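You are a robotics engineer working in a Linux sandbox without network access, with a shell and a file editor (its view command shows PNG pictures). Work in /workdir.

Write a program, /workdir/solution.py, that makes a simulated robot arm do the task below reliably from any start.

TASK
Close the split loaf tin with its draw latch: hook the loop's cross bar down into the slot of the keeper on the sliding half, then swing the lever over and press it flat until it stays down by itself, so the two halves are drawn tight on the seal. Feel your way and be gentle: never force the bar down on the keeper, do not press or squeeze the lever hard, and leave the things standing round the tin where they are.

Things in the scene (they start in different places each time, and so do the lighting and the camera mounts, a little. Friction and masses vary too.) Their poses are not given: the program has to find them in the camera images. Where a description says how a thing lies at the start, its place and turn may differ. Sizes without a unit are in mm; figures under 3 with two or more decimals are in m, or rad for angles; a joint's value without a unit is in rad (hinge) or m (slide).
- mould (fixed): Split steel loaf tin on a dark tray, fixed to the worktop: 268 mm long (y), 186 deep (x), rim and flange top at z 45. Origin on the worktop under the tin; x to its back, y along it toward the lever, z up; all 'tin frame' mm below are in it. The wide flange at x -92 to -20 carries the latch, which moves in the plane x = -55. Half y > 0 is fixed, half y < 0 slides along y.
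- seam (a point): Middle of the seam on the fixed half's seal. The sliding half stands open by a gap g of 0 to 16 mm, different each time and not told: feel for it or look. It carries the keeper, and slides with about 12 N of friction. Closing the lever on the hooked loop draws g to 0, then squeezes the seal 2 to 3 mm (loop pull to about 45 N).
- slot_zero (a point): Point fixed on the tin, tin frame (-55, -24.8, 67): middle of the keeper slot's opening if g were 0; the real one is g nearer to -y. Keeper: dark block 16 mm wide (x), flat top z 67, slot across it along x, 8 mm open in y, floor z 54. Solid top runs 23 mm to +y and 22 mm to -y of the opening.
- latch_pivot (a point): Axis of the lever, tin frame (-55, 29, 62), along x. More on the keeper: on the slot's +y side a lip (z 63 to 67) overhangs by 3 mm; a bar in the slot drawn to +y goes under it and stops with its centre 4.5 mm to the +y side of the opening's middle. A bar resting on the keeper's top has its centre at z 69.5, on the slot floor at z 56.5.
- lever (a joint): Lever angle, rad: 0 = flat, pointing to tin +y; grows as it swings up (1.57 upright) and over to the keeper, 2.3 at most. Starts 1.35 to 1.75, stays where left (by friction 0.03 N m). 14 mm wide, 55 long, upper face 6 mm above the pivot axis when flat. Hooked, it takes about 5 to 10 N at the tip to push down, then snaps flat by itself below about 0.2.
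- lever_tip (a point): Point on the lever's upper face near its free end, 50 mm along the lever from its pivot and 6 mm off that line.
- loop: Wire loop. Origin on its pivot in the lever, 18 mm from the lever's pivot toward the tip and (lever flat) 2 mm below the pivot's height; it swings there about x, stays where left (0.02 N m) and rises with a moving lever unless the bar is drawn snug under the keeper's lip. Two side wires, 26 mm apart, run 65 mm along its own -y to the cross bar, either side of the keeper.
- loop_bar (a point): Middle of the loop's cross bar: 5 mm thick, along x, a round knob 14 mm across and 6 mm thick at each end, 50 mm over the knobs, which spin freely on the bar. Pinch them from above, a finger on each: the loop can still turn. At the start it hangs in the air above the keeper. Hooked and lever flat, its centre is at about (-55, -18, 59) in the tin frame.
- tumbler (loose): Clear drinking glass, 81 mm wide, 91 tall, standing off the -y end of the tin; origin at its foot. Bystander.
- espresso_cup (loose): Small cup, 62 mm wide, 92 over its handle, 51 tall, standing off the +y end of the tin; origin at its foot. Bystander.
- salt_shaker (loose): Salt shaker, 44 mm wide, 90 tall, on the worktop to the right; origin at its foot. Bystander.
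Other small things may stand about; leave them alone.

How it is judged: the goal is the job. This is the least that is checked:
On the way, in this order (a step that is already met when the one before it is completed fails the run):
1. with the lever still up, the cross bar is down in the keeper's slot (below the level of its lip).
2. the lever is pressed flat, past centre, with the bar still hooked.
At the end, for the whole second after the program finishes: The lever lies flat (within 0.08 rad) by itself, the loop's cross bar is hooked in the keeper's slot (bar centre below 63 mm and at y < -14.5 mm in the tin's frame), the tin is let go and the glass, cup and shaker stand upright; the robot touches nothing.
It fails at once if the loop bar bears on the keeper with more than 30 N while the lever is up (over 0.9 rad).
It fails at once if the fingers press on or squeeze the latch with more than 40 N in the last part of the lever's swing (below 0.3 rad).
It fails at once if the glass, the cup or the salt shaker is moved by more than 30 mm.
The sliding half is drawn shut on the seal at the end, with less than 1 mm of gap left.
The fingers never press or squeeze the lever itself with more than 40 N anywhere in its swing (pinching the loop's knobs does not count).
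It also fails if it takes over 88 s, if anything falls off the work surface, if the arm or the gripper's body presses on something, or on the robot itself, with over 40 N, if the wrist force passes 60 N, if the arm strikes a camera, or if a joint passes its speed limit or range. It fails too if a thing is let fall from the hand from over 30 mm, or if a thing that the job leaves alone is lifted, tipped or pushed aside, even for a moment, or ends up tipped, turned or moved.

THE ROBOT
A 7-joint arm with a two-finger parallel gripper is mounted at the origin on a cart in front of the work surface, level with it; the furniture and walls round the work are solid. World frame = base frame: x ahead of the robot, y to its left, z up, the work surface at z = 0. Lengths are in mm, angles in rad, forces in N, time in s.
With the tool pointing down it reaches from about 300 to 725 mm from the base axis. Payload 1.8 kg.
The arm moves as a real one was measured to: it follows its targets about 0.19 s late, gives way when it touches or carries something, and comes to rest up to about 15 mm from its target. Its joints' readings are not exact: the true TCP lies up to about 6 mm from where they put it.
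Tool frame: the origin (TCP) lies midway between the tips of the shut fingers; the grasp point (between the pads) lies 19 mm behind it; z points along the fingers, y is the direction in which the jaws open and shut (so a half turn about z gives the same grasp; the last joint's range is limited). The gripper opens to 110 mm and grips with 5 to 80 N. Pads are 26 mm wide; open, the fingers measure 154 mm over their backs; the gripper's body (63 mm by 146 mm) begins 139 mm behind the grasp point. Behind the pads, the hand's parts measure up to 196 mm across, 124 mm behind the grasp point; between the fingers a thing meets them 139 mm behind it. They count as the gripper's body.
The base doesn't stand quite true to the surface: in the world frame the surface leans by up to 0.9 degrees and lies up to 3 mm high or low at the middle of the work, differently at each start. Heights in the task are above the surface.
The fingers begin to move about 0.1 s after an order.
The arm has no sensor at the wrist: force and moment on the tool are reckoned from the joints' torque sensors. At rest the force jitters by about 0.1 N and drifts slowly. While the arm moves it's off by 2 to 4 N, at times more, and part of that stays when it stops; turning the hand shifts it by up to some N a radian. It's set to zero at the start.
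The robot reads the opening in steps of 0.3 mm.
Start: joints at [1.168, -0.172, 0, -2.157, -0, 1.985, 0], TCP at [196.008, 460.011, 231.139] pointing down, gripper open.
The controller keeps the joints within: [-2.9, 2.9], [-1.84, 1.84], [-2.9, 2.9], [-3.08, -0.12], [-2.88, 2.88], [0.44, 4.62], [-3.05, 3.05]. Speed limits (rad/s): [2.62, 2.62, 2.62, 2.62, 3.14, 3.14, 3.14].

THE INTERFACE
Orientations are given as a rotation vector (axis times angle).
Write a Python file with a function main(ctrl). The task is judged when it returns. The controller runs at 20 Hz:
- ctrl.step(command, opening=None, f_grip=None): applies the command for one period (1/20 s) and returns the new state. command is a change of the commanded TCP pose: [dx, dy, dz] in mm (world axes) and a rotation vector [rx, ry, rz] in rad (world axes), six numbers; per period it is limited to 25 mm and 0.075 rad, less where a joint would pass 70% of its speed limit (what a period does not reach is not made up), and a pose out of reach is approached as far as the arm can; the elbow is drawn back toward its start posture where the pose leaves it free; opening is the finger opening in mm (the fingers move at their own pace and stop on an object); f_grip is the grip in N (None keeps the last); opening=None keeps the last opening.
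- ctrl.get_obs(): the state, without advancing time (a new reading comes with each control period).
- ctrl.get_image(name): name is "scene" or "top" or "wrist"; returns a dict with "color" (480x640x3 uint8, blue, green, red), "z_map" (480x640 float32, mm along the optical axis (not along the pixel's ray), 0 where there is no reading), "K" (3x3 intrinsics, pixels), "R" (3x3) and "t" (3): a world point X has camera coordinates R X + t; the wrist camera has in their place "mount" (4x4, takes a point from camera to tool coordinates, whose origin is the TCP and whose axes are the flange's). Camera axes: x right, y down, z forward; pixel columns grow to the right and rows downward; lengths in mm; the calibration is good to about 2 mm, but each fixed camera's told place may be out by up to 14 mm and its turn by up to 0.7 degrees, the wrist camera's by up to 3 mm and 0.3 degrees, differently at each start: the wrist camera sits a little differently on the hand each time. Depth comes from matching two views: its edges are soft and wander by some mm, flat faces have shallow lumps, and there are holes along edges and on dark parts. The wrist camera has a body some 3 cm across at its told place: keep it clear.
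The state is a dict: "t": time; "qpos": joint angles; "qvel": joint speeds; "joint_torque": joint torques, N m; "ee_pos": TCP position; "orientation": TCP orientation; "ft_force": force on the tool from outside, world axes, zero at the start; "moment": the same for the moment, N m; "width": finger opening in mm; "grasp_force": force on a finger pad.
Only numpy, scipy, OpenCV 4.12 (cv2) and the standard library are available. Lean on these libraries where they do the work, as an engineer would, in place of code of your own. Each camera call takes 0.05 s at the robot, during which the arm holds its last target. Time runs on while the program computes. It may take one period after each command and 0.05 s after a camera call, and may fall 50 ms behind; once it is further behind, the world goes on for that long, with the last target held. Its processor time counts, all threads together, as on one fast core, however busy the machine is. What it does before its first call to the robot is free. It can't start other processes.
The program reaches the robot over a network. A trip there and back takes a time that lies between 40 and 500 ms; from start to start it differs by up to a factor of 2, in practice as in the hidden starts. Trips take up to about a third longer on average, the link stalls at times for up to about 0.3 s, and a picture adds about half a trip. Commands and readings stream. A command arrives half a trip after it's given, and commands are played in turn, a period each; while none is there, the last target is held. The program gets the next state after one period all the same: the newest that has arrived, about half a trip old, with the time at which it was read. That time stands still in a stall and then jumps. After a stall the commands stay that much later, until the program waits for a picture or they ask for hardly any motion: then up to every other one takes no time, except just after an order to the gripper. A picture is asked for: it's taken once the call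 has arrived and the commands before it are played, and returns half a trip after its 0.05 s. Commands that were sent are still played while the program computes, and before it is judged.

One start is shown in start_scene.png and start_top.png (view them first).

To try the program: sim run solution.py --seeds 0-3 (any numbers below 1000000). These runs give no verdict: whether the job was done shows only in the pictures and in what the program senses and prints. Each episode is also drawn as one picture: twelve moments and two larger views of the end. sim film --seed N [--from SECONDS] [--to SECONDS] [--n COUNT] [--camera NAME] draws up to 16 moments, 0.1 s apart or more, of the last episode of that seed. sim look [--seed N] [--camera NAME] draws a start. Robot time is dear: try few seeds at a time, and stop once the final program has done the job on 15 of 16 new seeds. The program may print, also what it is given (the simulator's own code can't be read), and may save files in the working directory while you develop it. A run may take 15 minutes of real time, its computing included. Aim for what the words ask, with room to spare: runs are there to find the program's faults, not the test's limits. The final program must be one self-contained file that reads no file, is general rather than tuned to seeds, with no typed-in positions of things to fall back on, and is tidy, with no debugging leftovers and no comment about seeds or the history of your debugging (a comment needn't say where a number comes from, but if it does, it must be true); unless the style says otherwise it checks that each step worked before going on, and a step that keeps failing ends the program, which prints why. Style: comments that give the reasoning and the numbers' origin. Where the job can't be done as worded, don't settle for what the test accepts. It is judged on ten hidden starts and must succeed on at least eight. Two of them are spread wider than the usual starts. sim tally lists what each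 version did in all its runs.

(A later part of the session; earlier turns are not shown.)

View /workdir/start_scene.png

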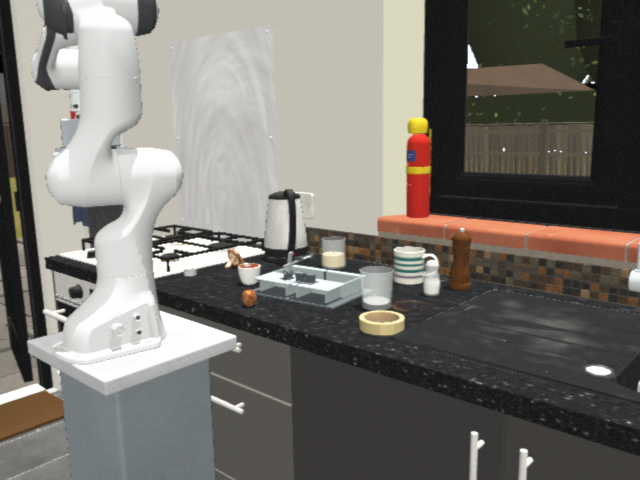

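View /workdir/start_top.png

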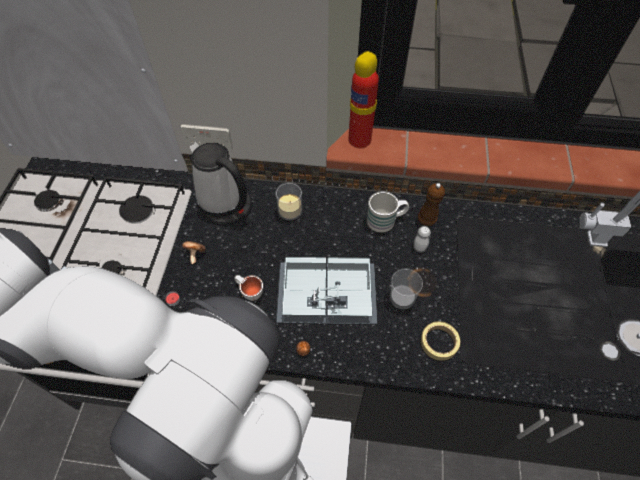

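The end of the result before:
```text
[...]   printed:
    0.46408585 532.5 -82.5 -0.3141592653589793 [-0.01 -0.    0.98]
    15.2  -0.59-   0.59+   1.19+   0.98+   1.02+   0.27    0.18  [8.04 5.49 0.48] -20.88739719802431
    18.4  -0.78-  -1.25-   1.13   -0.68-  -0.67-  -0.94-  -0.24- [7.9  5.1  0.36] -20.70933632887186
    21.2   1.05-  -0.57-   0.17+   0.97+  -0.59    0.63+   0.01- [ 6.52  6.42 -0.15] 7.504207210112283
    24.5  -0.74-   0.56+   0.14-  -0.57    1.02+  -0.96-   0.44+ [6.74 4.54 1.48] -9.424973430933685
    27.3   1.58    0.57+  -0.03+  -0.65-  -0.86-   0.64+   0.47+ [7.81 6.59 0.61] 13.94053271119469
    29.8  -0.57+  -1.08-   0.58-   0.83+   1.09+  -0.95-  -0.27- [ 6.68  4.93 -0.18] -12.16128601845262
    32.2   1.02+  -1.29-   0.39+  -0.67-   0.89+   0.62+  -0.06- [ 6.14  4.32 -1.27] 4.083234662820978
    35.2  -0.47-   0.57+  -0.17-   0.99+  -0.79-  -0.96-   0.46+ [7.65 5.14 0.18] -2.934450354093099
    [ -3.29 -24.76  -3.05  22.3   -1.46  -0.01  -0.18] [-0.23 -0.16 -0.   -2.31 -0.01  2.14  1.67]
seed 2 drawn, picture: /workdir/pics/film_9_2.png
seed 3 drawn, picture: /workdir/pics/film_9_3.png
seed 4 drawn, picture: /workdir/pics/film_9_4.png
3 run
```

```bash
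cd /workdir; ls dev/*.pkl; cat > dev/v5.py <<'E'
import numpy as np,pickle,cv2,glob
from scipy.spatial.transform import Rotation as Rot
from scipy.optimize import minimize
from scipy.special import expit
np.set_printoptions(linewidth=200,suppress=True,precision=2)
def pts(im,T):
    K=im['K'];z=im['z_map'];v,u=np.nonzero(z);z=z[v,u]
    return np.c_[(u-K[0,2])/K[0,0]*z,(v-K[1,2])/K[1,1]*z,z]@T[:3,:3].T+T[:3,3]
def pose(r,p):
    T=np.eye(4);T[:3,:3]=r.as_matrix();T[:3,3]=p;return T
tr=lambda T,P:P@T[:3,:3].T+T[:3,3]
def plot(P,xr,yr,s):
    H=np.histogram2d(P[:,1],P[:,0],[int((yr[1]-yr[0])*s/2),int((xr[1]-xr[0])*s/2)],[yr,xr])[0][::-1]
    I=cv2.resize(255-np.clip(np.sqrt(H)*90,0,255).astype(np.uint8),None,fx=2,fy=2,interpolation=0);I=cv2.cvtColor(I,8)
    for x in range(int(np.ceil(xr[0]/10))*10,xr[1],10):I[::4,int((x-xr[0])*s)]=(0,0,255);cv2.putText(I,str(x),(int((x-xr[0])*s),12),0,.35,(255,0,0))
    for y in range(int(np.ceil(yr[0]/10))*10+10,yr[1],10):I[int((yr[1]-y)*s),::4]=(0,0,255);cv2.putText(I,str(y),(0,int((yr[1]-y)*s)),0,.35,(255,0,0))
    return I
rows=[]
for f in sorted(glob.glob('dev/e2_*')):
    d=pickle.load(open(f,'rb'));x,y,yaw=d['tin'];T=pose(Rot.from_euler('z',yaw),[x,y,0])
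    ims=d['ims'][:3];o=ims[0]['o'];C=pose(Rot.from_rotvec(o['orientation']),o['ee_pos'])@ims[0]['mount']
    print([i['o']['t'] for i in ims],[i['o']['ee_pos'] for i in ims])
    W=np.vstack([pts(i,C) for i in ims]);P=tr(np.linalg.inv(T),W)
    Q=P[(abs(P[:,0])<130)&(abs(P[:,1])<170)][::7];A=np.c_[Q[:,:2],np.ones(len(Q))]
    c=np.array([0,0,np.median(Q[(abs(Q[:,0]+55)<30)&(abs(Q[:,1])<110),2])])
    for tol in (6,3,1.5,1.):
        k=abs(Q[:,2]-A@c)<tol;c=np.linalg.lstsq(A[k],Q[k,2],rcond=None)[0]
    print(c*[100,100,1],(Q[k,2]-A[k]@c).std())
    T=T@pose(Rot.from_rotvec([c[1],-c[0],0]),[0,0,c[2]-45]);P=tr(np.linalg.inv(T),W);cam=tr(np.linalg.inv(T),C[None,:3,3])[0]
    Q=P[P[:,2]<49][::3];XY=cam[:2]+(Q[:,:2]-cam[:2])*((cam[2]-45)/(cam[2]-Q[:,2]))[:,None];lab=np.clip((Q[:,2]-25)/15,-1,1)
    k=(XY[:,0]>-130)&(XY[:,0]<20)&(XY[:,1]>-100)&(XY[:,1]<175);XY=XY[k];lab=lab[k]
    def cost(p,s):
        a=p[2]/100;q=(XY-p[:2])@np.array([[np.cos(a),-np.sin(a)],[np.sin(a),np.cos(a)]])
        return -(lab*expit((q[:,0]+92)/s)*expit((-18-q[:,0])/s)*expit((134-q[:,1])/s)).sum()
    p=np.zeros(3)
    for s in (4,.7):p=minimize(cost,p,args=(s,),method='BFGS').x
    print(p)
    T=T@pose(Rot.from_euler('z',p[2]/100),[p[0],p[1],0]);P=tr(np.linalg.inv(T),W)
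    ax=abs(P[:,0]+55)
    rows.append(np.hstack([plot(P[ax<5][:,1:],(-80,60),(35,135),5),plot(P[(ax>20)&(ax<24)][:,1:],(-80,20),(35,135),5),plot(P[(P[:,1]>-70)&(P[:,1]<60)][:,[0,2]],(-110,10),(35,135),5)]))
    # fingers in tool frame
    F=np.vstack([pts(i,i['mount']) for i in ims]);F=F[F[:,2]<10]
    if len(rows)==1: fr=[]
    fr.append(np.hstack([plot(F[:,[0,2]],(-40,40),(-60,10),6),plot(F[:,[1,2]],(-90,90),(-60,10),6)]))
cv2.imwrite('dev/a.png',np.vstack(rows));cv2.imwrite('dev/b.png',np.vstack(fr))
E
python3 dev/v5.py
```

View /workdir/dev/a.png

View /workdir/dev/b.png

```text
dev/e1_83005.pkl
dev/e1_99955.pkl
dev/e2_14277.pkl
dev/e2_91938.pkl
dev/e2_92911.pkl
dev/g_14277.pkl
dev/g_83005.pkl
dev/g_92911.pkl
dev/g_99955.pkl
[5.8167, 6.1083, 6.3667] [array([545.63, -64.38, 167.33]), array([545.62, -64.44, 167.32]), array([545.62, -64.41, 167.32])]
[ 2.05 -0.5  47.09] 0.5200289634686214
[-3.12 -3.32  2.45]
[6.675, 7.025, 7.3583] [array([ 463.95, -107.58,  168.23]), array([ 463.93, -107.66,  168.24]), array([ 463.95, -107.66,  168.26])]
[ 0.08 -1.15 46.4 ] 0.5168889795736084
[10.35 -3.1   7.25]
[6.55, 6.8583, 7.275] [array([530.76, -77.96, 167.67]), array([530.77, -78.04, 167.68]), array([530.77, -78.02, 167.69])]
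[ 0.49  0.27 44.62] 0.5167662905218886
[-10.44 -38.85   0.7 ]
```

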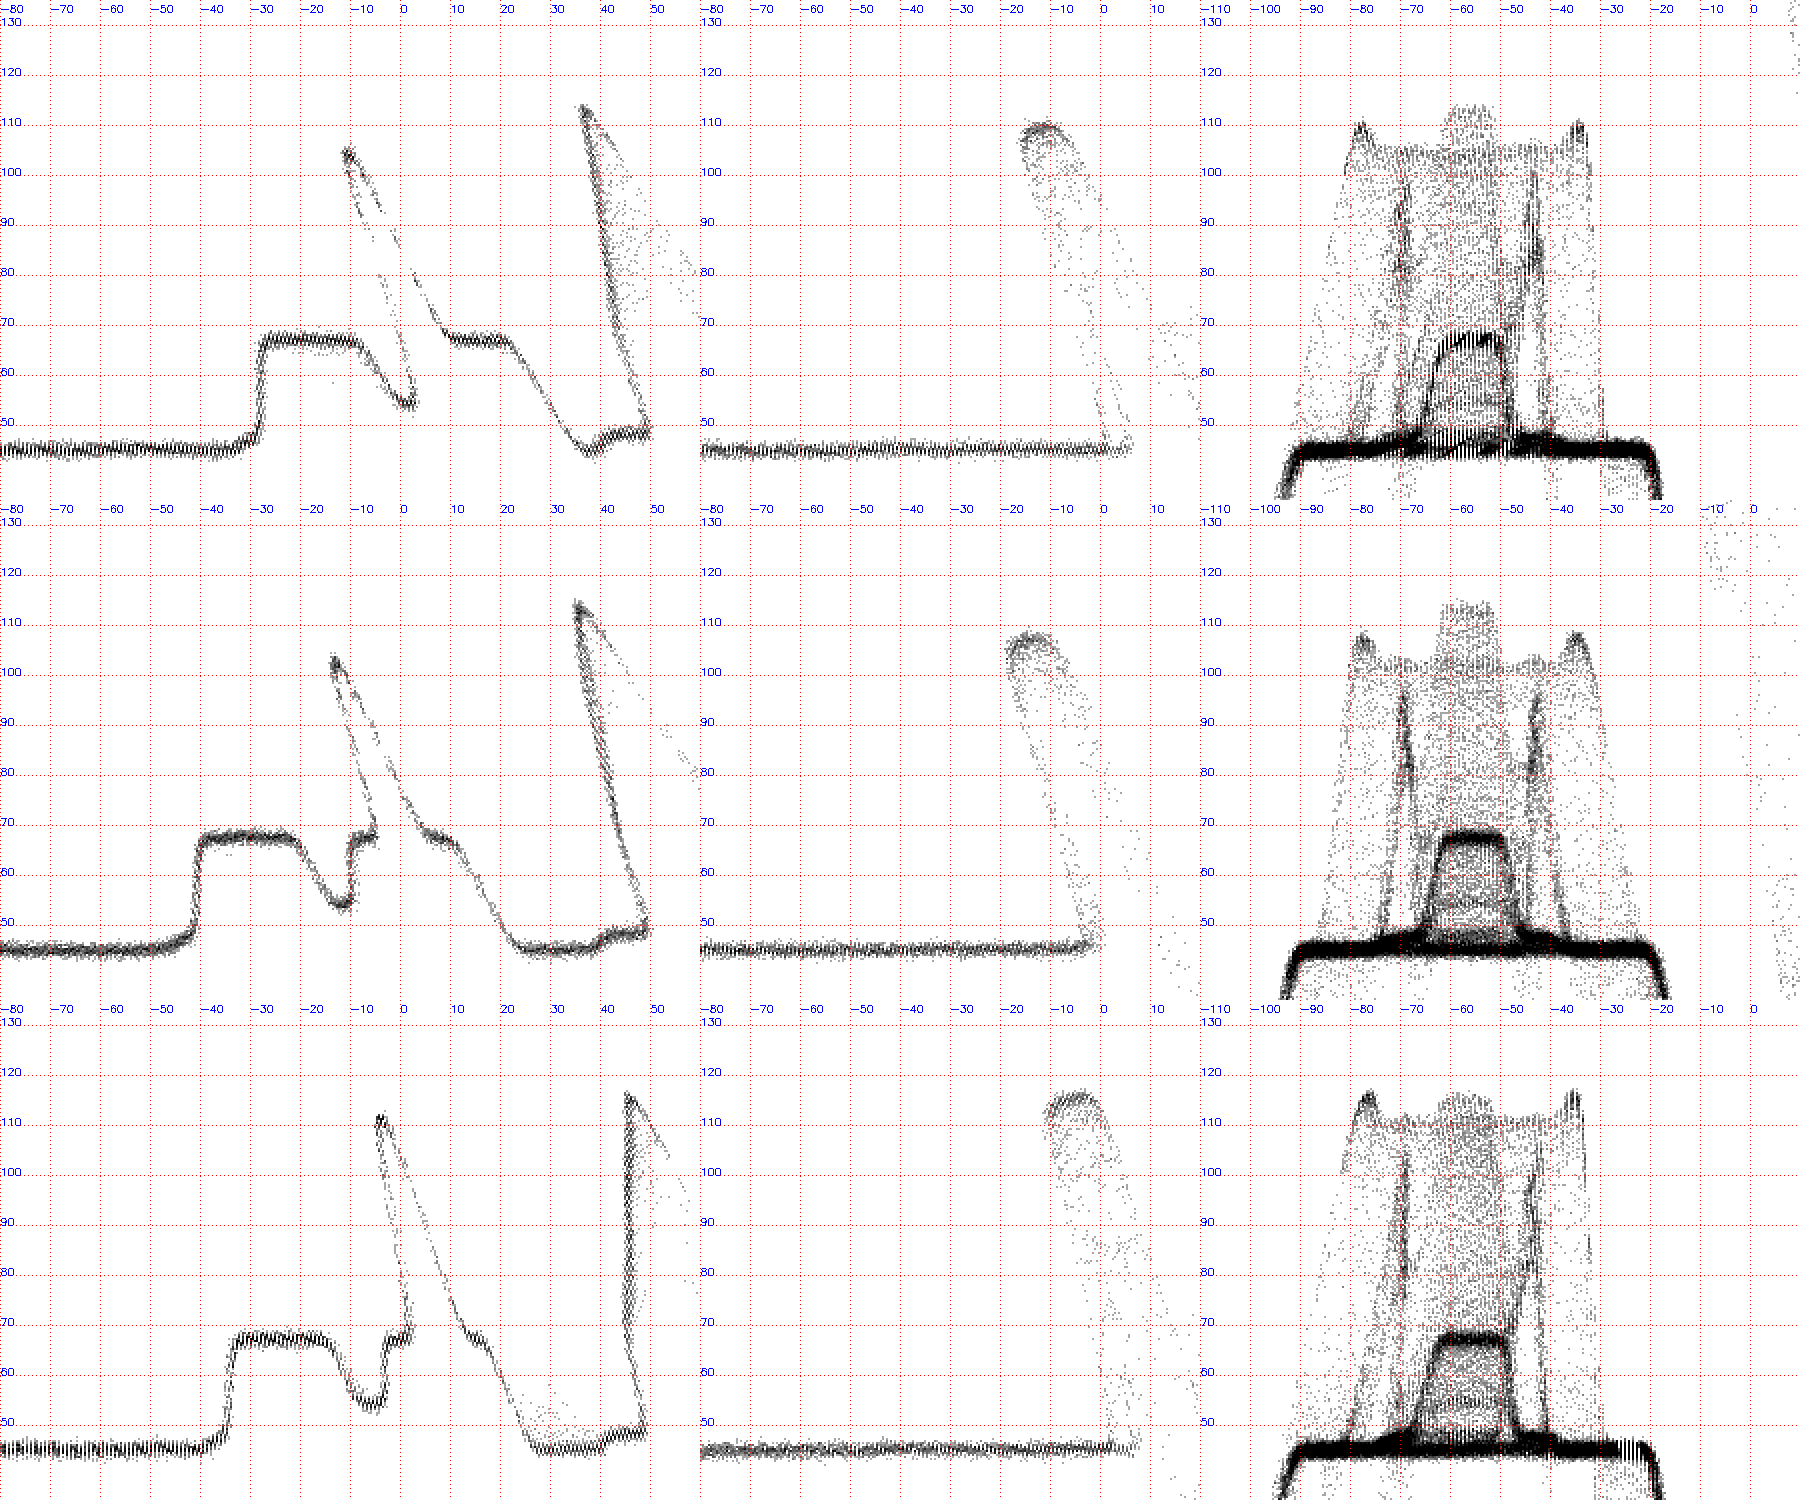

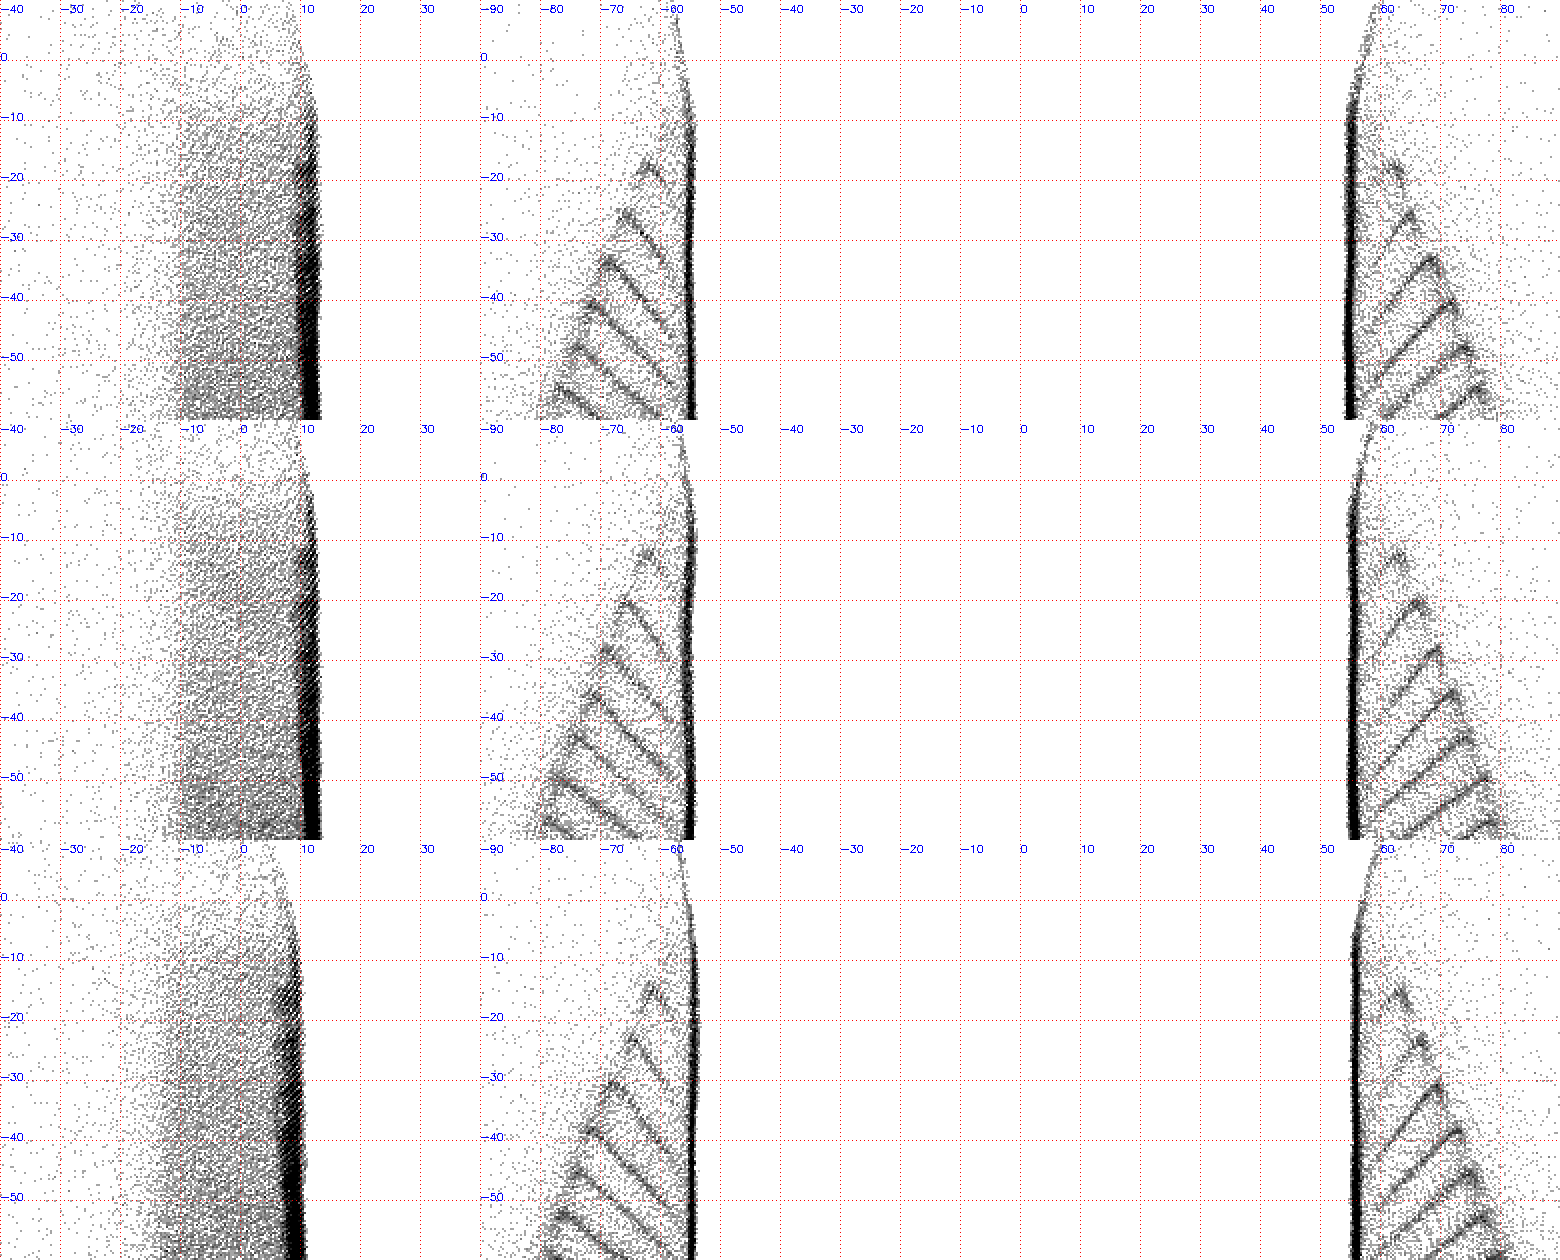

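```bash
cd /workdir; cat > solution.py <<'E'
"""Close the split loaf tin with its draw latch.

The top camera finds the tin roughly.  The wrist camera, held on the keeper's side where it
sees keeper, bar and lever at once, does the rest.  The program looks at the latch and does
what is still missing, until a look shows it closed:

  not hooked:  pinch the knobs, feel the bar down into the slot, draw it under the lip
  hooked:      push the lever over and flat with the shut finger tips

Units are mm, rad, N and s.  Latch positions are in the tin's frame, as in the task.
"""
from dataclasses import dataclass

import cv2
import numpy as np
from scipy.optimize import minimize
from scipy.spatial.transform import Rotation
from scipy.special import expit

PERIOD = 0.05
DEADLINE = 84.0             # of the 88 s allowed, the rest is kept for letting go

# The tin, from the task's description.
LATCH_X = -55.0
FLANGE_X = (-92.0, -20.0)
FLANGE_Z = 45.0
KEEPER_Z = 67.0
SLOT_ZERO_Y = -24.8
KEEPER_END = 26.0           # -y end of the keeper to the slot's middle: 22 solid + half of 8
BAR_ON_FLOOR = 56.5         # height of the bar's centre on the slot's floor
BAR_UNDER_LIP = 60.5        # ... and when it touches the lip (z 63) from below
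SNUG = 4.5                  # bar's centre beyond the slot's middle when drawn under the lip
BAR_RADIUS = 2.5
KNOB_RADIUS = 7.0
KNOB_X = 22.0               # middle of each 6 mm knob, on a bar 50 mm over the knobs
KNOB_SPAN = 50.0
PIVOT = np.array([29.0, 62.0])
LEVER_LENGTH = 55.0
LEVER_FACE = 6.0
LEVER_UP = 0.9
LEVER_FLAT = 0.08
# Measured in wrist pictures: each half's length (the task's 268 mm includes the tray).
HALF_LENGTH = 111.5

# The hand.
FINGER_HALF_WIDTH = 13.0    # the 26 mm pads keep their width down to the tips
KNOB_OPENING = 70.0         # 10 mm of room beside each knob
GRIP = 15.0                 # the latch's hinges resist with only about 2 N
TIP_BELOW_BAR = 6.0         # covers the knob, yet 5 mm clear of the flange with the bar down
PUSH_RADIUS = 40.0          # where the lever is pushed: 15 mm short of slipping off its end
FORCE_LIMIT = 22.0          # under the task's lowest limit, 30 N, by more than the reading's error


class Failure(Exception):
    """A step did not work; the message says why."""


class Frame:
    """A rigid frame, given by its turn and its origin in the world."""

    def __init__(self, turn, origin):
        self.turn, self.origin = turn, np.asarray(origin, float)

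    def world(self, points):
        return points @ self.turn.as_matrix().T + self.origin

    def local(self, points):
        return (points - self.origin) @ self.turn.as_matrix()

    def moved(self, rotvec, shift):
        """This frame after a shift and a turn in its own axes."""
        return Frame(self.turn * Rotation.from_rotvec(rotvec), self.world(np.asarray(shift)))

    @property
    def yaw(self):
        return self.turn.as_euler("ZYX")[0]


# ---------------------------------------------------------------------------------- the arm

# Franka's modified DH table (a, d, alpha); the flange lies 107 mm beyond the last frame.
DH = [(0, 333, 0), (0, 0, -np.pi / 2), (0, 316, np.pi / 2), (82.5, 0, np.pi / 2),
      (-82.5, 384, -np.pi / 2), (0, 0, np.pi / 2), (88, 0, np.pi / 2)]
FLANGE_OFFSET = 107.0
# The arm acts as joint springs plus a spring at the flange, with dry friction in each joint.
# These spring rates reproduce the points at which the joints were seen to stop sliding, and
# the friction and its one-sided part (N m) were measured with small moves both ways.
# Joint 3 is left out: the controller keeps it near 0, so a pose commands just the other six.
JOINTS = [0, 1, 3, 4, 5, 6]
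JOINT_SPRING = np.diag([40.0, 30.0, 25.0, 35.0, 25.0, 10.0])      # N m / rad
FLANGE_SPRING = np.diag([400e-6] * 3 + [15.0] * 3)                # N m / mm^2 and N m / rad
FRICTION = np.array([0.95, 1.0, 0.82, 0.87, 0.8, 0.35])
FRICTION_BIAS = np.array([0.3, -0.32, 0.16, 0.09, -0.16, 0.11])
FRICTION_SHARE = 0.8        # cancelling less than all of it cannot make a joint swing
TRIM_GAIN = 0.9             # 1/s; stable up to 1.7 s of delay, twice the worst link plus lag


def arm_model(qpos, tcp):
    """The Jacobian at the TCP and the joints' stiffness matrix."""
    pose, origins, axes = np.eye(4), [], []
    for (a, d, alpha), angle in zip(DH, qpos):
        ca, sa, c, s = np.cos(alpha), np.sin(alpha), np.cos(angle), np.sin(angle)
        pose = pose @ [[c, -s, 0, a], [s * ca, c * ca, -sa, -sa * d],
                       [s * sa, c * sa, ca, ca * d], [0, 0, 0, 1]]
        origins.append(pose[:3, 3])
        axes.append(pose[:3, 2])
    flange = origins[-1] + FLANGE_OFFSET * axes[-1]
    origins, axes = np.array(origins)[JOINTS], np.array(axes)[JOINTS]
    at_tcp, at_flange = (np.hstack([np.cross(axes, point - origins), axes]).T
                         for point in (tcp, flange))
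    return at_tcp, JOINT_SPRING + at_flange.T @ FLANGE_SPRING @ at_flange


class Arm:
    """Steers the downward-pointing tool to goals given in a working frame.

    Left alone, the joints' friction stops the TCP 5 mm or more short.  So each command is the
    goal plus the spring stretch that cancels most of that friction, plus a slow trim for the
    rest.  The arm stays soft (2 to 3 mm per N), which is what makes its touch gentle.
    """

    def __init__(self, ctrl):
        self.ctrl = ctrl
        self.obs = ctrl.get_obs()
        self.frame = Frame(Rotation.identity(), np.zeros(3))
        self.sent = self.tool
        self.goal = self.sent.origin
        self.yaw = self.sent.yaw
        self.trim = np.zeros(3)
        self.push = np.zeros(3)         # force to exert on top of the springs', working frame
        self.sliding = np.zeros(6)      # -1 to 1: the way each joint has to go
        self.force_zero = None
        self.guarded = True
        self.fresh = True
        self.speed = 0.0

    @property
    def tool(self):
        return Frame(Rotation.from_rotvec(self.obs["orientation"]), self.obs["ee_pos"])

    @property
    def at(self):
        return self.frame.local(self.obs["ee_pos"])

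    def work_in(self, frame):
        self.goal = frame.local(self.frame.world(self.goal))
        self.frame = frame

    def zero_force(self):
        self.force_zero = self.obs["ft_force"]

    def step(self, opening=None):
        goal, tool = self.frame.world(self.goal), self.tool
        turn = Rotation.from_euler("ZX", [self.yaw, np.pi])
        jacobian, stiffness = arm_model(self.obs["qpos"], tool.origin)
        error = np.r_[goal - tool.origin, (turn * tool.turn.inv()).as_rotvec()]
        pull = stiffness @ np.linalg.solve(jacobian, error)
        # Full help from 0.1 N m of pull, blended in over a few periods to avoid jerks.
        self.sliding += 0.4 * (np.clip(pull / 0.1, -1, 1) - self.sliding)
        torque = (FRICTION_SHARE * FRICTION * self.sliding + FRICTION_BIAS
                  + jacobian[:3].T @ self.frame.turn.apply(self.push) / 1000)
        stretch = jacobian @ np.linalg.solve(stiffness, torque)
        target = Frame(Rotation.from_rotvec(stretch[3:]) * turn,
                       goal + self.frame.turn.apply(self.trim) + stretch[:3])
        command = np.r_[target.origin - self.sent.origin,
                        (target.turn * self.sent.turn.inv()).as_rotvec()]
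        before, self.sent = self.obs, target
        self.obs = self.ctrl.step(command, opening=opening, f_grip=GRIP)
        elapsed = self.obs["t"] - before["t"]
        self.fresh = elapsed > 0        # the reading stands still while the link stalls
        if self.fresh:
            self.speed = np.linalg.norm(self.obs["ee_pos"] - before["ee_pos"]) / elapsed
        if self.guarded:
            self.guard()

    def guard(self):
        if self.obs["t"] > DEADLINE:
            raise Failure("time is up")
        if self.force_zero is not None:
            force = np.linalg.norm(self.obs["ft_force"] - self.force_zero)
            if force > FORCE_LIMIT:
                raise Failure(f"the hand met {force:.0f} N")

    def wait(self, seconds, opening=None):
        """Hold the goal until the robot's own clock has run on for this long."""
        end = self.obs["t"] + seconds
        self.step(opening)
        while self.obs["t"] < end:
            self.step()

    def move(self, goal, speed, yaw=None, until=None):
        """Go in a straight line at this mean speed; stop early when until() holds."""
        start, start_yaw = self.goal, self.yaw
        way = np.asarray(goal, float) - start
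        swing = 0.0 if yaw is None else yaw - start_yaw
        # The smooth ramp peaks at 1.5 times its mean, so 0.85 rad/s stays under the 1.5 allowed.
        steps = int(max(np.linalg.norm(way) / speed, abs(swing) / 0.85, 0.3) / PERIOD)
        for share in np.linspace(0, 1, steps + 1)[1:]:
            share = share ** 2 * (3 - 2 * share)
            self.goal, self.yaw = start + share * way, start_yaw + share * swing
            self.step()
            if until is not None and until():
                return

    def rest(self):
        """Wait until the last commands are played and the arm stands still."""
        self.wait(0.5)
        for _ in range(40):
            if self.fresh and self.speed < 1.5:
                return
            self.step()

    def settle(self, tolerance, timeout=4.0):
        """Trim until the TCP is within the tolerance (one value or one per axis) of the goal."""
        self.wait(0.5)
        end = self.obs["t"] + timeout
        while self.obs["t"] < end:
            error = self.goal - self.at
            if self.fresh:
                if np.all(np.abs(error) < tolerance) and self.speed < 3.0:
                    return True
                self.trim = np.clip(self.trim + TRIM_GAIN * PERIOD * error, -12, 12)
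            self.step()
        return False

    def relax(self):
        """Take the load off whatever is touched, without moving."""
        self.goal, self.push, self.trim = self.at, np.zeros(3), np.zeros(3)

    def set_fingers(self, opening):
        """Order an opening, wait until the fingers get there or stop, and return their width."""
        self.wait(0.2, opening)
        start = since = self.obs["t"]
        width = self.obs["width"]
        while abs(self.obs["width"] - opening) > 1.5:
            self.step()
            if abs(self.obs["width"] - width) > 0.5:
                since, width = self.obs["t"], self.obs["width"]
            # An order can take 0.9 s to show in the reading over the slowest link.
            if self.obs["t"] > max(since + 0.3, start + 0.9):
                break
        return self.obs["width"]


# ----------------------------------------------------------------------------------- seeing

def camera_points(image):
    """The depth picture as points in the camera's frame."""
    rows, columns = np.nonzero(image["z_map"])
    rays = np.c_[columns, rows, np.ones(len(rows))] @ np.linalg.inv(image["K"]).T
    return rays * image["z_map"][rows, columns, None]


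def fit_plane(points, height, tolerances):
    """Fit z = a x + b y + c to the points near a height, in ever narrower bands."""
    design = np.c_[points[:, :2], np.ones(len(points))]
    plane = np.array([0, 0, height])
    for tolerance in tolerances:
        near = np.abs(points[:, 2] - design @ plane) < tolerance
        if near.sum() < 200:
            raise Failure("no flat surface where one should be")
        plane = np.linalg.lstsq(design[near], points[near, 2], rcond=None)[0]
    return plane


def find_tin(image):
    """The tin's frame to about 20 mm, from the top camera: a raised rim round a low well."""
    points = (camera_points(image) - image["t"]) @ image["R"]
    cell, low, high = 5.0, np.array([250, -450, -40]), np.array([900, 450, 150])   # in reach
    points = points[np.all((points > low) & (points < high), axis=1)]
    worktop = fit_plane(points[::5], np.percentile(points[:, 2], 35), (20, 12, 8, 5))
    height = points[:, 2] - points[:, :2] @ worktop[:2] - worktop[2]
    edges = [np.arange(low[i], high[i] + 1, cell) for i in (0, 1)]
    vote = (np.abs(height - FLANGE_Z) < 10) * 1.0 - (height < 25)
    votes, counts = (np.histogram2d(points[:, 0], points[:, 1], edges, weights=weights)[0]
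                     for weights in (vote, None))
    rim_map = np.float32(votes / np.maximum(counts, 1))

    grid_x, grid_y = np.mgrid[-36:37, -36:37] * cell
    best_score = 0.0
    for yaw in np.radians(np.arange(-70, 71, 2)):       # the latch is on the robot's side
        x = grid_x * np.cos(yaw) + grid_y * np.sin(yaw)
        y = grid_y * np.cos(yaw) - grid_x * np.sin(yaw)
        from_middle = np.abs(y + 4)                     # the mean gap, 8 mm, adds to the -y end
        template = np.zeros(x.shape, np.float32)
        template[(np.abs(x) < 112) & (from_middle < HALF_LENGTH + 24)] = -0.5
        template[(np.abs(x) < 92) & (from_middle < HALF_LENGTH + 4)] = 1.0
        template[(x > FLANGE_X[1]) & (x < 72) & (from_middle < HALF_LENGTH - 2)] = -0.5
        scores = cv2.filter2D(rim_map, -1, template / np.abs(template).sum(),
                              borderType=cv2.BORDER_CONSTANT)
        _, score, _, (column, row) = cv2.minMaxLoc(scores)
        if score > best_score:
            best_score = score
            tin = Frame(Rotation.from_euler("z", yaw),
                        [edges[0][row] + cell / 2, edges[1][column] + cell / 2, 0])
    if best_score < 0.4:
        raise Failure("the top camera does not show the tin")
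    return tin


def mount_correction(image, width):
    """How far the wrist camera's told place is out, from where it sees the open finger tips.

    The tips' near corners are known in the tool's frame; their spacing in the picture gives
    their range.  Colour is used because the depth picture's edges are soft.
    """
    blue, _, red = cv2.split(np.float32(image["color"]))
    depth = image["z_map"]
    near = cv2.dilate(np.uint8((depth > 0) & (depth < 240)), np.ones((13, 13)))
    orange = np.uint8((red - blue > 0.3 * (red + blue)) & (red > 25)) & near
    _, labels, stats, centres = cv2.connectedComponentsWithStats(orange)
    fingers = 1 + np.argsort(-stats[1:, cv2.CC_STAT_AREA])[:2]
    if len(fingers) < 2:
        raise Failure("the wrist camera does not show both fingers")
    corners = []
    for label, inward in zip(fingers[np.argsort(centres[fingers, 0])], (1, -1)):
        top = stats[label, cv2.CC_STAT_TOP]
        rows = np.arange(top + 4, top + 36)             # the tip's straight inner edge
        edge = [inward * (np.max(inward * np.flatnonzero(labels[row] == label)) + 0.5)
                for row in rows]
        corners.append([np.polyval(np.polyfit(rows, edge, 1), top - 1), top - 1, 1])
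    left, right = corners @ np.linalg.inv(image["K"]).T
    seen = image["mount"] @ np.r_[(left + right) / 2 * width / (right[0] - left[0]), 1]
    correction = np.array([FINGER_HALF_WIDTH, 0, 0]) - seen[:3]
    if np.linalg.norm(correction) > 9:                  # the task allows 2 + 3 mm and 0.3 degrees
        raise Failure("the finger tips are not where the camera's mount puts them")
    return correction


@dataclass
class View:
    """World points from a few wrist pictures, and where the camera was."""
    points: np.ndarray
    camera: np.ndarray

    def within(self, frame):
        return frame.local(self.points), frame.local(self.camera)


def look(arm, correction, frames):
    """Pool several pictures: the depth edges wander differently in each, and average out."""
    clouds = []
    for _ in range(frames):
        image = arm.ctrl.get_image("wrist")
        arm.obs = arm.ctrl.get_obs()
        mount = image["mount"]
        camera = Frame(arm.tool.turn * Rotation.from_matrix(mount[:3, :3]),
                       arm.tool.world(mount[:3, 3] + correction))
        points = camera_points(image)
        clouds.append(camera.world(points[np.abs(points[:, 0]) < 130]))
    return View(np.vstack(clouds), camera.origin)


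def refine_tin(view, tin):
    """Lean and height from the flange's top; place and turn from its sides and fixed end."""
    points, _ = view.within(tin)
    points = points[(np.abs(points[:, 0]) < 130) & (np.abs(points[:, 1]) < 170)][::7]
    on_flange = (np.abs(points[:, 0] - LATCH_X) < 30) & (np.abs(points[:, 1]) < 100)
    slope_x, slope_y, height = fit_plane(points, np.median(points[on_flange, 2]), (6, 3, 1.5, 1))
    tin = tin.moved([slope_y, -slope_x, 0], [0, 0, height - FLANGE_Z])

    # Each ray that gets down to the flange's level either ends there (+1) or goes on (-1).
    points, camera = view.within(tin)
    points = points[points[:, 2] < FLANGE_Z + 4][::5]
    reach = (camera[2] - FLANGE_Z) / (camera[2] - points[:, 2:])
    spots = camera[:2] + reach * (points[:, :2] - camera[:2])
    near = np.all((spots > (-135, -85)) & (spots < (20, HALF_LENGTH + 45)), axis=1)
    spots, solid = spots[near], np.clip((points[near, 2] - 25) / 15, -1, 1)

    def mismatch(guess, softness):
        c, s = np.cos(guess[2] / 100), np.sin(guess[2] / 100)   # turn in mm per 100 mm
        x, y = ((spots - guess[:2]) @ [[c, -s], [s, c]]).T
        inside = (expit((x - FLANGE_X[0]) / softness) * expit((FLANGE_X[1] - x) / softness)
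                  * expit((HALF_LENGTH - y) / softness))
        return -(solid @ inside) / inside.sum(), -(solid @ inside)

    guess = np.zeros(3)
    for softness in (4.0, 0.7):
        guess = minimize(lambda g: mismatch(g, softness)[1], guess, method="BFGS",
                         options={"gtol": 0.5}).x
    if mismatch(guess, softness)[0] > -0.6:
        raise Failure("the wrist camera does not show the tin's flange")
    return tin.moved([0, 0, guess[2] / 100], [guess[0], guess[1], 0])


def roller_centre(section, camera, radius):
    """Centre (y, z) of a round part along x, from points (y, z) on it and behind it.

    Soft depth edges trail away from the camera evenly on both sides, so the part's nearest
    cap gives its direction and, with the radius added, its range.
    """
    if len(section) < 40:
        raise Failure("the loop's bar cannot be seen")
    crest = section[section[:, 1] > np.sort(section[:, 1])[-20] - radius]
    sight = crest.mean(axis=0) - camera[1:]
    sight /= np.linalg.norm(sight)
    section = section[np.linalg.norm(section - crest.mean(axis=0), axis=1) < 2 * radius]
    ranges = (section - camera[1:]) @ sight
    nearest = np.percentile(ranges, 10)
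    cap = section[ranges < nearest + radius].mean(axis=0) - camera[1:]
    return camera[1:] + cap / np.linalg.norm(cap) * (nearest + radius)


def slot_middle(points):
    """The slot's y, from the keeper's end wall, which faces the camera and is never hidden."""
    x, y, z = points.T
    wall = y[(np.abs(x - LATCH_X) < 5) & (z > 53) & (z < 62) & (y > -75) & (y < -42)]
    if len(wall) < 20:
        raise Failure("the keeper cannot be seen")
    return np.median(wall[wall < np.percentile(wall, 10) + 4]) + KEEPER_END


@dataclass
class Latch:
    slot: float             # y of the slot's middle
    bar: np.ndarray         # (y, z) of the bar's centre
    lever: float

    @property
    def gap(self):
        return SLOT_ZERO_Y - self.slot

    @property
    def hooked(self):
        """Down in the slot and so far under the lip that a rising bar is caught by it."""
        return self.bar[1] < BAR_UNDER_LIP + 1.5 and SNUG - 1.7 < self.bar[0] - self.slot < 8

    @property
    def closed(self):
        return self.hooked and self.lever < LEVER_FLAT and self.gap < 1

    def __str__(self):
        return (f"gap {self.gap:.1f} mm, lever {self.lever:.2f} rad, bar at z {self.bar[1]:.1f}"
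                f" and {self.bar[0] - self.slot:+.1f} mm from the slot's middle")


def read_latch(view, tin, below):
    """Measure the latch in a view; `below` is a height under which there are no fingers."""
    points, camera = view.within(tin)
    side, y, z = np.abs(points[:, 0] - LATCH_X), points[:, 1], points[:, 2]
    knobs = (np.abs(side - KNOB_X) < 1.5) & (y > -65) & (y < 20) & (z > 52) & (z < below)
    bar = roller_centre(points[knobs, 1:], camera, KNOB_RADIUS)

    spokes = points[(side < 4) & (z > PIVOT[1]) & (y > -10), 1:] - PIVOT
    radii = np.linalg.norm(spokes, axis=1)
    outer = (radii > 42) & (radii < LEVER_LENGTH - 2)
    if outer.sum() < 20:
        raise Failure("the lever cannot be seen")
    angles = np.arctan2(spokes[outer, 1], spokes[outer, 0]) - np.arcsin(LEVER_FACE / radii[outer])
    return Latch(slot_middle(points), bar, np.median(angles))


# ------------------------------------------------------------------------------------ the job

def survey(arm):
    """Go over the latch, calibrate the wrist camera and settle the tin's frame."""
    tin = find_tin(arm.ctrl.get_image("top"))
    arm.work_in(tin)
    # Tool x along the tin's -y puts the camera on the keeper's side and the jaws along the bar.
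    arm.move([LATCH_X, -45, 220], 200, yaw=tin.yaw - np.pi / 2)
    arm.move([LATCH_X, -45, 175], 80)
    arm.rest()
    correction = mount_correction(arm.ctrl.get_image("wrist"), arm.obs["width"])
    tin = refine_tin(look(arm, correction, 1), tin)
    arm.work_in(tin)
    # The loop's knobs can stand no higher than z 152: pivot at 80, 65 long, radius 7.
    arm.move([LATCH_X, -45, 160], 50, yaw=tin.yaw - np.pi / 2)
    arm.rest()
    view = look(arm, correction, 3)
    arm.work_in(refine_tin(view, tin))
    arm.zero_force()
    return correction, view


def pinch_knobs(arm, latch):
    """Take the bar by its knobs; returns the TCP's offset from the bar's centre."""
    bar = np.r_[LATCH_X, latch.bar]
    arm.step(KNOB_OPENING)
    arm.move([LATCH_X, bar[1], max(bar[2] + 15, arm.goal[2] - 40)], 50)
    arm.move(bar - (0, 0, TIP_BELOW_BAR), 40, yaw=arm.frame.yaw - np.pi / 2)
    if not arm.settle((1.5, 2.0, 1.0)):
        print("the hand is slow to reach the knobs")
    offset = arm.at - bar
    width = arm.set_fingers(KNOB_SPAN - 10)
    if abs(width - KNOB_SPAN) > 3:
        raise Failure(f"the fingers missed the knobs and stopped at {width:.0f} mm")
    return offset * (0, 1, 1)           # the closing fingers centre the hand on the bar


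def hook_bar(arm, correction, latch):
    """Set the bar down into the slot and draw it under the lip."""
    offset = pinch_knobs(arm, latch)

    def tcp_for(bar_y, bar_z):
        return np.array([LATCH_X, bar_y, bar_z]) + offset

    def bar_is_down():
        return (arm.at - offset)[2] < BAR_UNDER_LIP

    # Aim 1 mm short of the slot's middle: on its way down the bar swings about that far to +y.
    hover, aim = KEEPER_Z + BAR_RADIUS + 7, -1.0
    arm.move(tcp_for(latch.slot + aim, hover), 30)
    arm.settle(2.0, timeout=2.5)
    arm.rest()

    # One view of both bar and slot cancels the errors of the camera and of the joints' readings.
    points, camera = look(arm, correction, 3).within(arm.frame)
    slot = slot_middle(points)
    middle = points[np.abs(points[:, 0] - LATCH_X) < 6, 1:]
    held = (np.linalg.norm(middle - (arm.at - offset)[1:], axis=1) < 9) & (middle[:, 1] > 70)
    offset[1:] = arm.at[1:] - roller_centre(middle[held], camera, BAR_RADIUS)
    arm.move(tcp_for(slot + aim, hover - 3), 15)
    arm.settle((2.5, 1.0, 2.0))

    # A bar that lands on the keeper stops 14 mm short of this goal, and so bears with about 7 N.
    arm.zero_force()
    floor = BAR_ON_FLOOR - 1
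    arm.move(tcp_for(slot + aim, floor), 12)
    arm.rest()
    # If it did, slide it both ways until it drops; friction makes it trail the goal by some 10 mm.
    for reach in (14, -18):
        if not bar_is_down():
            arm.move(tcp_for(slot + reach, floor), 6, until=bar_is_down)
            arm.rest()
    if not bar_is_down():
        raise Failure("the bar does not go into the slot")

    # 4 N turns the lever (about 2 N) but leaves the sliding half (12 N) where it is.
    arm.trim[1] = 0
    arm.move(tcp_for(slot + SNUG, floor), 10)
    for force in np.linspace(0, 4, 20):
        arm.push = np.array([0, force, 0])
        arm.step()
    arm.rest()


def fingers_on_lever(angle):
    """TCP position at which the shut fingers' +y side touches the lever at this angle."""
    c, s = np.cos(angle), np.sin(angle)
    if angle > np.pi / 2:       # leaning toward the hand, the lever meets it with its end
        y, z = LEVER_LENGTH * c - LEVER_FACE * s, PUSH_RADIUS
    else:
        y, z = PUSH_RADIUS * c - LEVER_FACE * s, PUSH_RADIUS * s + LEVER_FACE * c
    return np.array([LATCH_X, PIVOT[0] + y - FINGER_HALF_WIDTH, PIVOT[1] + z])


def lever_at_fingers(tcp):
    """The lever's angle if the fingers touch it here: the inverse of fingers_on_lever."""
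    y, z = tcp[1:] + (FINGER_HALF_WIDTH, 0) - PIVOT
    if y < -LEVER_FACE:
        return np.pi / 2 + np.arcsin(min((-y - LEVER_FACE) / LEVER_LENGTH, 1))
    return np.arctan2(z, y) - np.arcsin(LEVER_FACE / np.hypot(y, z))


def press_lever(arm, latch):
    """Push the lever along its arc until it lies flat."""
    arm.set_fingers(0)
    angle = latch.lever + 0.25          # start 10 mm clear of it
    start = fingers_on_lever(angle)
    arm.move([LATCH_X, start[1], max(start[2], arm.goal[2] - 15)], 40)
    arm.move(start, 40)
    arm.settle((1.0, 2.5, 2.0), timeout=2.5)
    arm.zero_force()

    # The goal leads the lever by 0.3 rad at most, so the push stays square to it and the tips
    # stay put.  When that lead (about 5 N) is not enough, force is added slowly.
    force = 0.0
    while (reached := lever_at_fingers(arm.at)) > 0.06:
        if arm.fresh:
            wanted, allowed = angle - 0.35 * PERIOD, max(reached - 0.3, -0.05)
            force = max(force + (3.0 if wanted < allowed else -3.0) * PERIOD, 0)
            if force > 14:
                raise Failure(f"the lever does not give way at {reached:.2f} rad")
            angle = min(angle, max(wanted, allowed))
            tilt = min(reached, np.pi / 2)
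            arm.goal = fingers_on_lever(angle)
            arm.push = force * np.array([0, np.sin(tilt), -np.cos(tilt)])
        arm.step()


def let_go(arm, height):
    """Unload, free the knobs if they are held, and rise straight up."""
    arm.relax()
    if arm.obs["width"] > 20:
        arm.wait(0.2)
        arm.set_fingers(KNOB_OPENING + 20)
    arm.move([*arm.goal[:2], max(height, arm.goal[2])], 60)


def close_latch(arm):
    correction, view = survey(arm)
    for attempt in range(6):
        latch = read_latch(view, arm.frame, below=arm.at[2] - 5)
        print(f"{arm.obs['t']:.1f} s: {latch}")
        if latch.closed:
            return
        try:
            if latch.hooked:
                press_lever(arm, latch)
            elif latch.lever > LEVER_UP - 0.2:
                hook_bar(arm, correction, latch)
            else:
                break
        except Failure as failure:
            print(f"{arm.obs['t']:.1f} s: {failure}")
        let_go(arm, 125)
        arm.step(KNOB_OPENING + 20)
        arm.move([LATCH_X, -35, 130], 80)
        arm.set_fingers(KNOB_OPENING + 20)
        arm.rest()
        view = look(arm, correction, 2)
    raise Failure(f"the latch is not closed: {latch}")


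def main(ctrl):
    arm = Arm(ctrl)
    try:
        close_latch(arm)
        print("The latch is closed.")
    except Failure as failure:
        print(f"Giving up: {failure}")
        arm.guarded = False
        let_go(arm, 130)
E
cat > dev/off.py <<'E'
import sys,pickle,glob,time;sys.path.insert(0,'.')
from solution import *
import solution as S
np.set_printoptions(linewidth=200,suppress=True,precision=2)
class A:
    tool=Arm.tool
    def __init__(s,ims):s.ims=list(ims);s.ctrl=s
    def get_image(s,n):s.im=s.ims.pop(0);return s.im
    def get_obs(s):return s.im['o']
def loop_len(l):
    c,s=np.cos(l.lever),np.sin(l.lever);return np.linalg.norm(PIVOT+18*np.array([c,s])+2*np.array([s,-c])-l.bar)
if __name__=="__main__":
  for f in sorted(glob.glob('dev/e[12]_*')):
    d=pickle.load(open(f,'rb'));t=time.time();tin=find_tin(d['top']);print(f,tin.origin,tin.yaw,time.time()-t)
    groups=[d['ims'][:3],d['ims'][3:]] if 'e2' in f else [d['ims'][4:5],d['ims'][5:6]]
    for g in groups:
        print([mount_correction(i,i['o']['width']) for i in g])
        c=mount_correction(g[0],g[0]['o']['width'])
        t=time.time();v=look(A(g),c,len(g));t2=refine_tin(v,tin);l=read_latch(v,t2,135)
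        P,_=v.within(t2);k=P[(abs(P[:,2]-67)<1.5)&(abs(P[:,0]+55)<11)&(abs(P[:,1]-l.slot+15)<7)]
        print('  ',t2.origin,'%.3f'%t2.yaw,l,'loop %.1f'%loop_len(l),'keeper',k.mean(0),'%.2f'%(time.time()-t))
E
python3 dev/off.py
```

```text
dev/e1_83005.pkl [562.5  82.5   0. ] 0.2792526803190927 0.3026926517486572
[array([0.92, 2.17, 1.75])]
   [569.61  70.44   0.67] 0.282 gap 12.9 mm, lever 1.47 rad, bar at z 116.9 and +17.1 mm from the slot's middle loop 65.1 keeper [-56.76 -52.82  66.89] 0.14
[array([1.05, 2.16, 1.33])]
   [569.    70.47   1.01] 0.287 gap 11.4 mm, lever 1.46 rad, bar at z 116.9 and +16.4 mm from the slot's middle loop 64.5 keeper [-57.02 -51.48  66.87] 0.14
dev/e1_99955.pkl [ 547.5 -132.5    0. ] -0.2792526803190927 0.253645658493042
[array([ 1.91, -0.47,  1.09])]
   [ 541.65 -135.11    4.8 ] -0.283 gap -0.1 mm, lever 1.39 rad, bar at z 118.2 and +6.9 mm from the slot's middle loop 64.9 keeper [-56.34 -39.8   66.92] 0.13
[array([ 1.56, -0.46,  1.36])]
   [ 541.53 -134.76    4.42] -0.280 gap -0.1 mm, lever 1.40 rad, bar at z 118.4 and +8.2 mm from the slot's middle loop 63.9 keeper [-56.74 -39.97  66.97] 0.14
dev/e2_14277.pkl [597.5   2.5   0. ] 0.03490658503988659 0.25873732566833496
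[array([-0.09,  0.42,  2.53]), array([-0.13,  0.45,  2.64]), array([-0.1 ,  0.47,  2.57])]
   [598.72   1.57  -0.57] 0.059 gap -0.5 mm, lever 1.73 rad, bar at z 102.5 and -8.0 mm from the slot's middle loop 64.4 keeper [-56.65 -39.43  66.91] 0.48
[array([0.1 , 0.07, 1.06]), array([0.12, 0.1 , 1.  ]), array([0.14, 0.09, 0.93])]
   [598.95   1.76   0.9 ] 0.059 gap -0.4 mm, lever 1.74 rad, bar at z 102.7 and -7.7 mm from the slot's middle loop 64.2 keeper [-57.05 -39.23  66.87] 0.41
dev/e2_91938.pkl [527.5 -72.5   0. ] -0.24434609527920614 0.26226282119750977
[array([-1.36,  0.97,  1.6 ]), array([-1.61,  1.  ,  1.57]), array([-1.1 ,  0.85,  0.73])]
   [547.2  -65.5   -0.56] -0.242 gap 12.3 mm, lever 1.77 rad, bar at z 100.0 and +1.7 mm from the slot's middle loop 66.0 keeper [-56.62 -52.03  67.24] 0.41
[array([-1.78,  1.07,  3.  ]), array([-1.55,  0.91,  2.23]), array([-2.12,  1.3 ,  4.16])]
   [546.47 -65.5   -1.7 ] -0.241 gap 11.4 mm, lever 1.70 rad, bar at z 126.3 and -11.3 mm from the slot's middle loop 89.1 keeper [-56.32 -51.39  67.11] 0.47
dev/e2_92911.pkl [592.5 -57.5   0. ] -0.24434609527920614 0.2677783966064453
[array([ 2.  , -0.65,  1.61]), array([ 2.02, -0.64,  1.56]), array([ 2.03, -0.63,  1.52])]
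   [584.59 -63.12  -2.05] -0.235 gap 5.6 mm, lever 1.55 rad, bar at z 109.0 and +3.4 mm from the slot's middle loop 65.1 keeper [-57.05 -45.44  67.02] 0.36
[array([ 1.74, -0.39,  1.61]), array([ 1.8 , -0.37,  1.45]), array([ 1.78, -0.38,  1.49])]
   [584.31 -62.35  -2.01] -0.238 gap 5.3 mm, lever 1.54 rad, bar at z 108.9 and +2.6 mm from the slot's middle loop 65.8 keeper [-56.63 -45.1   66.95] 0.33
```

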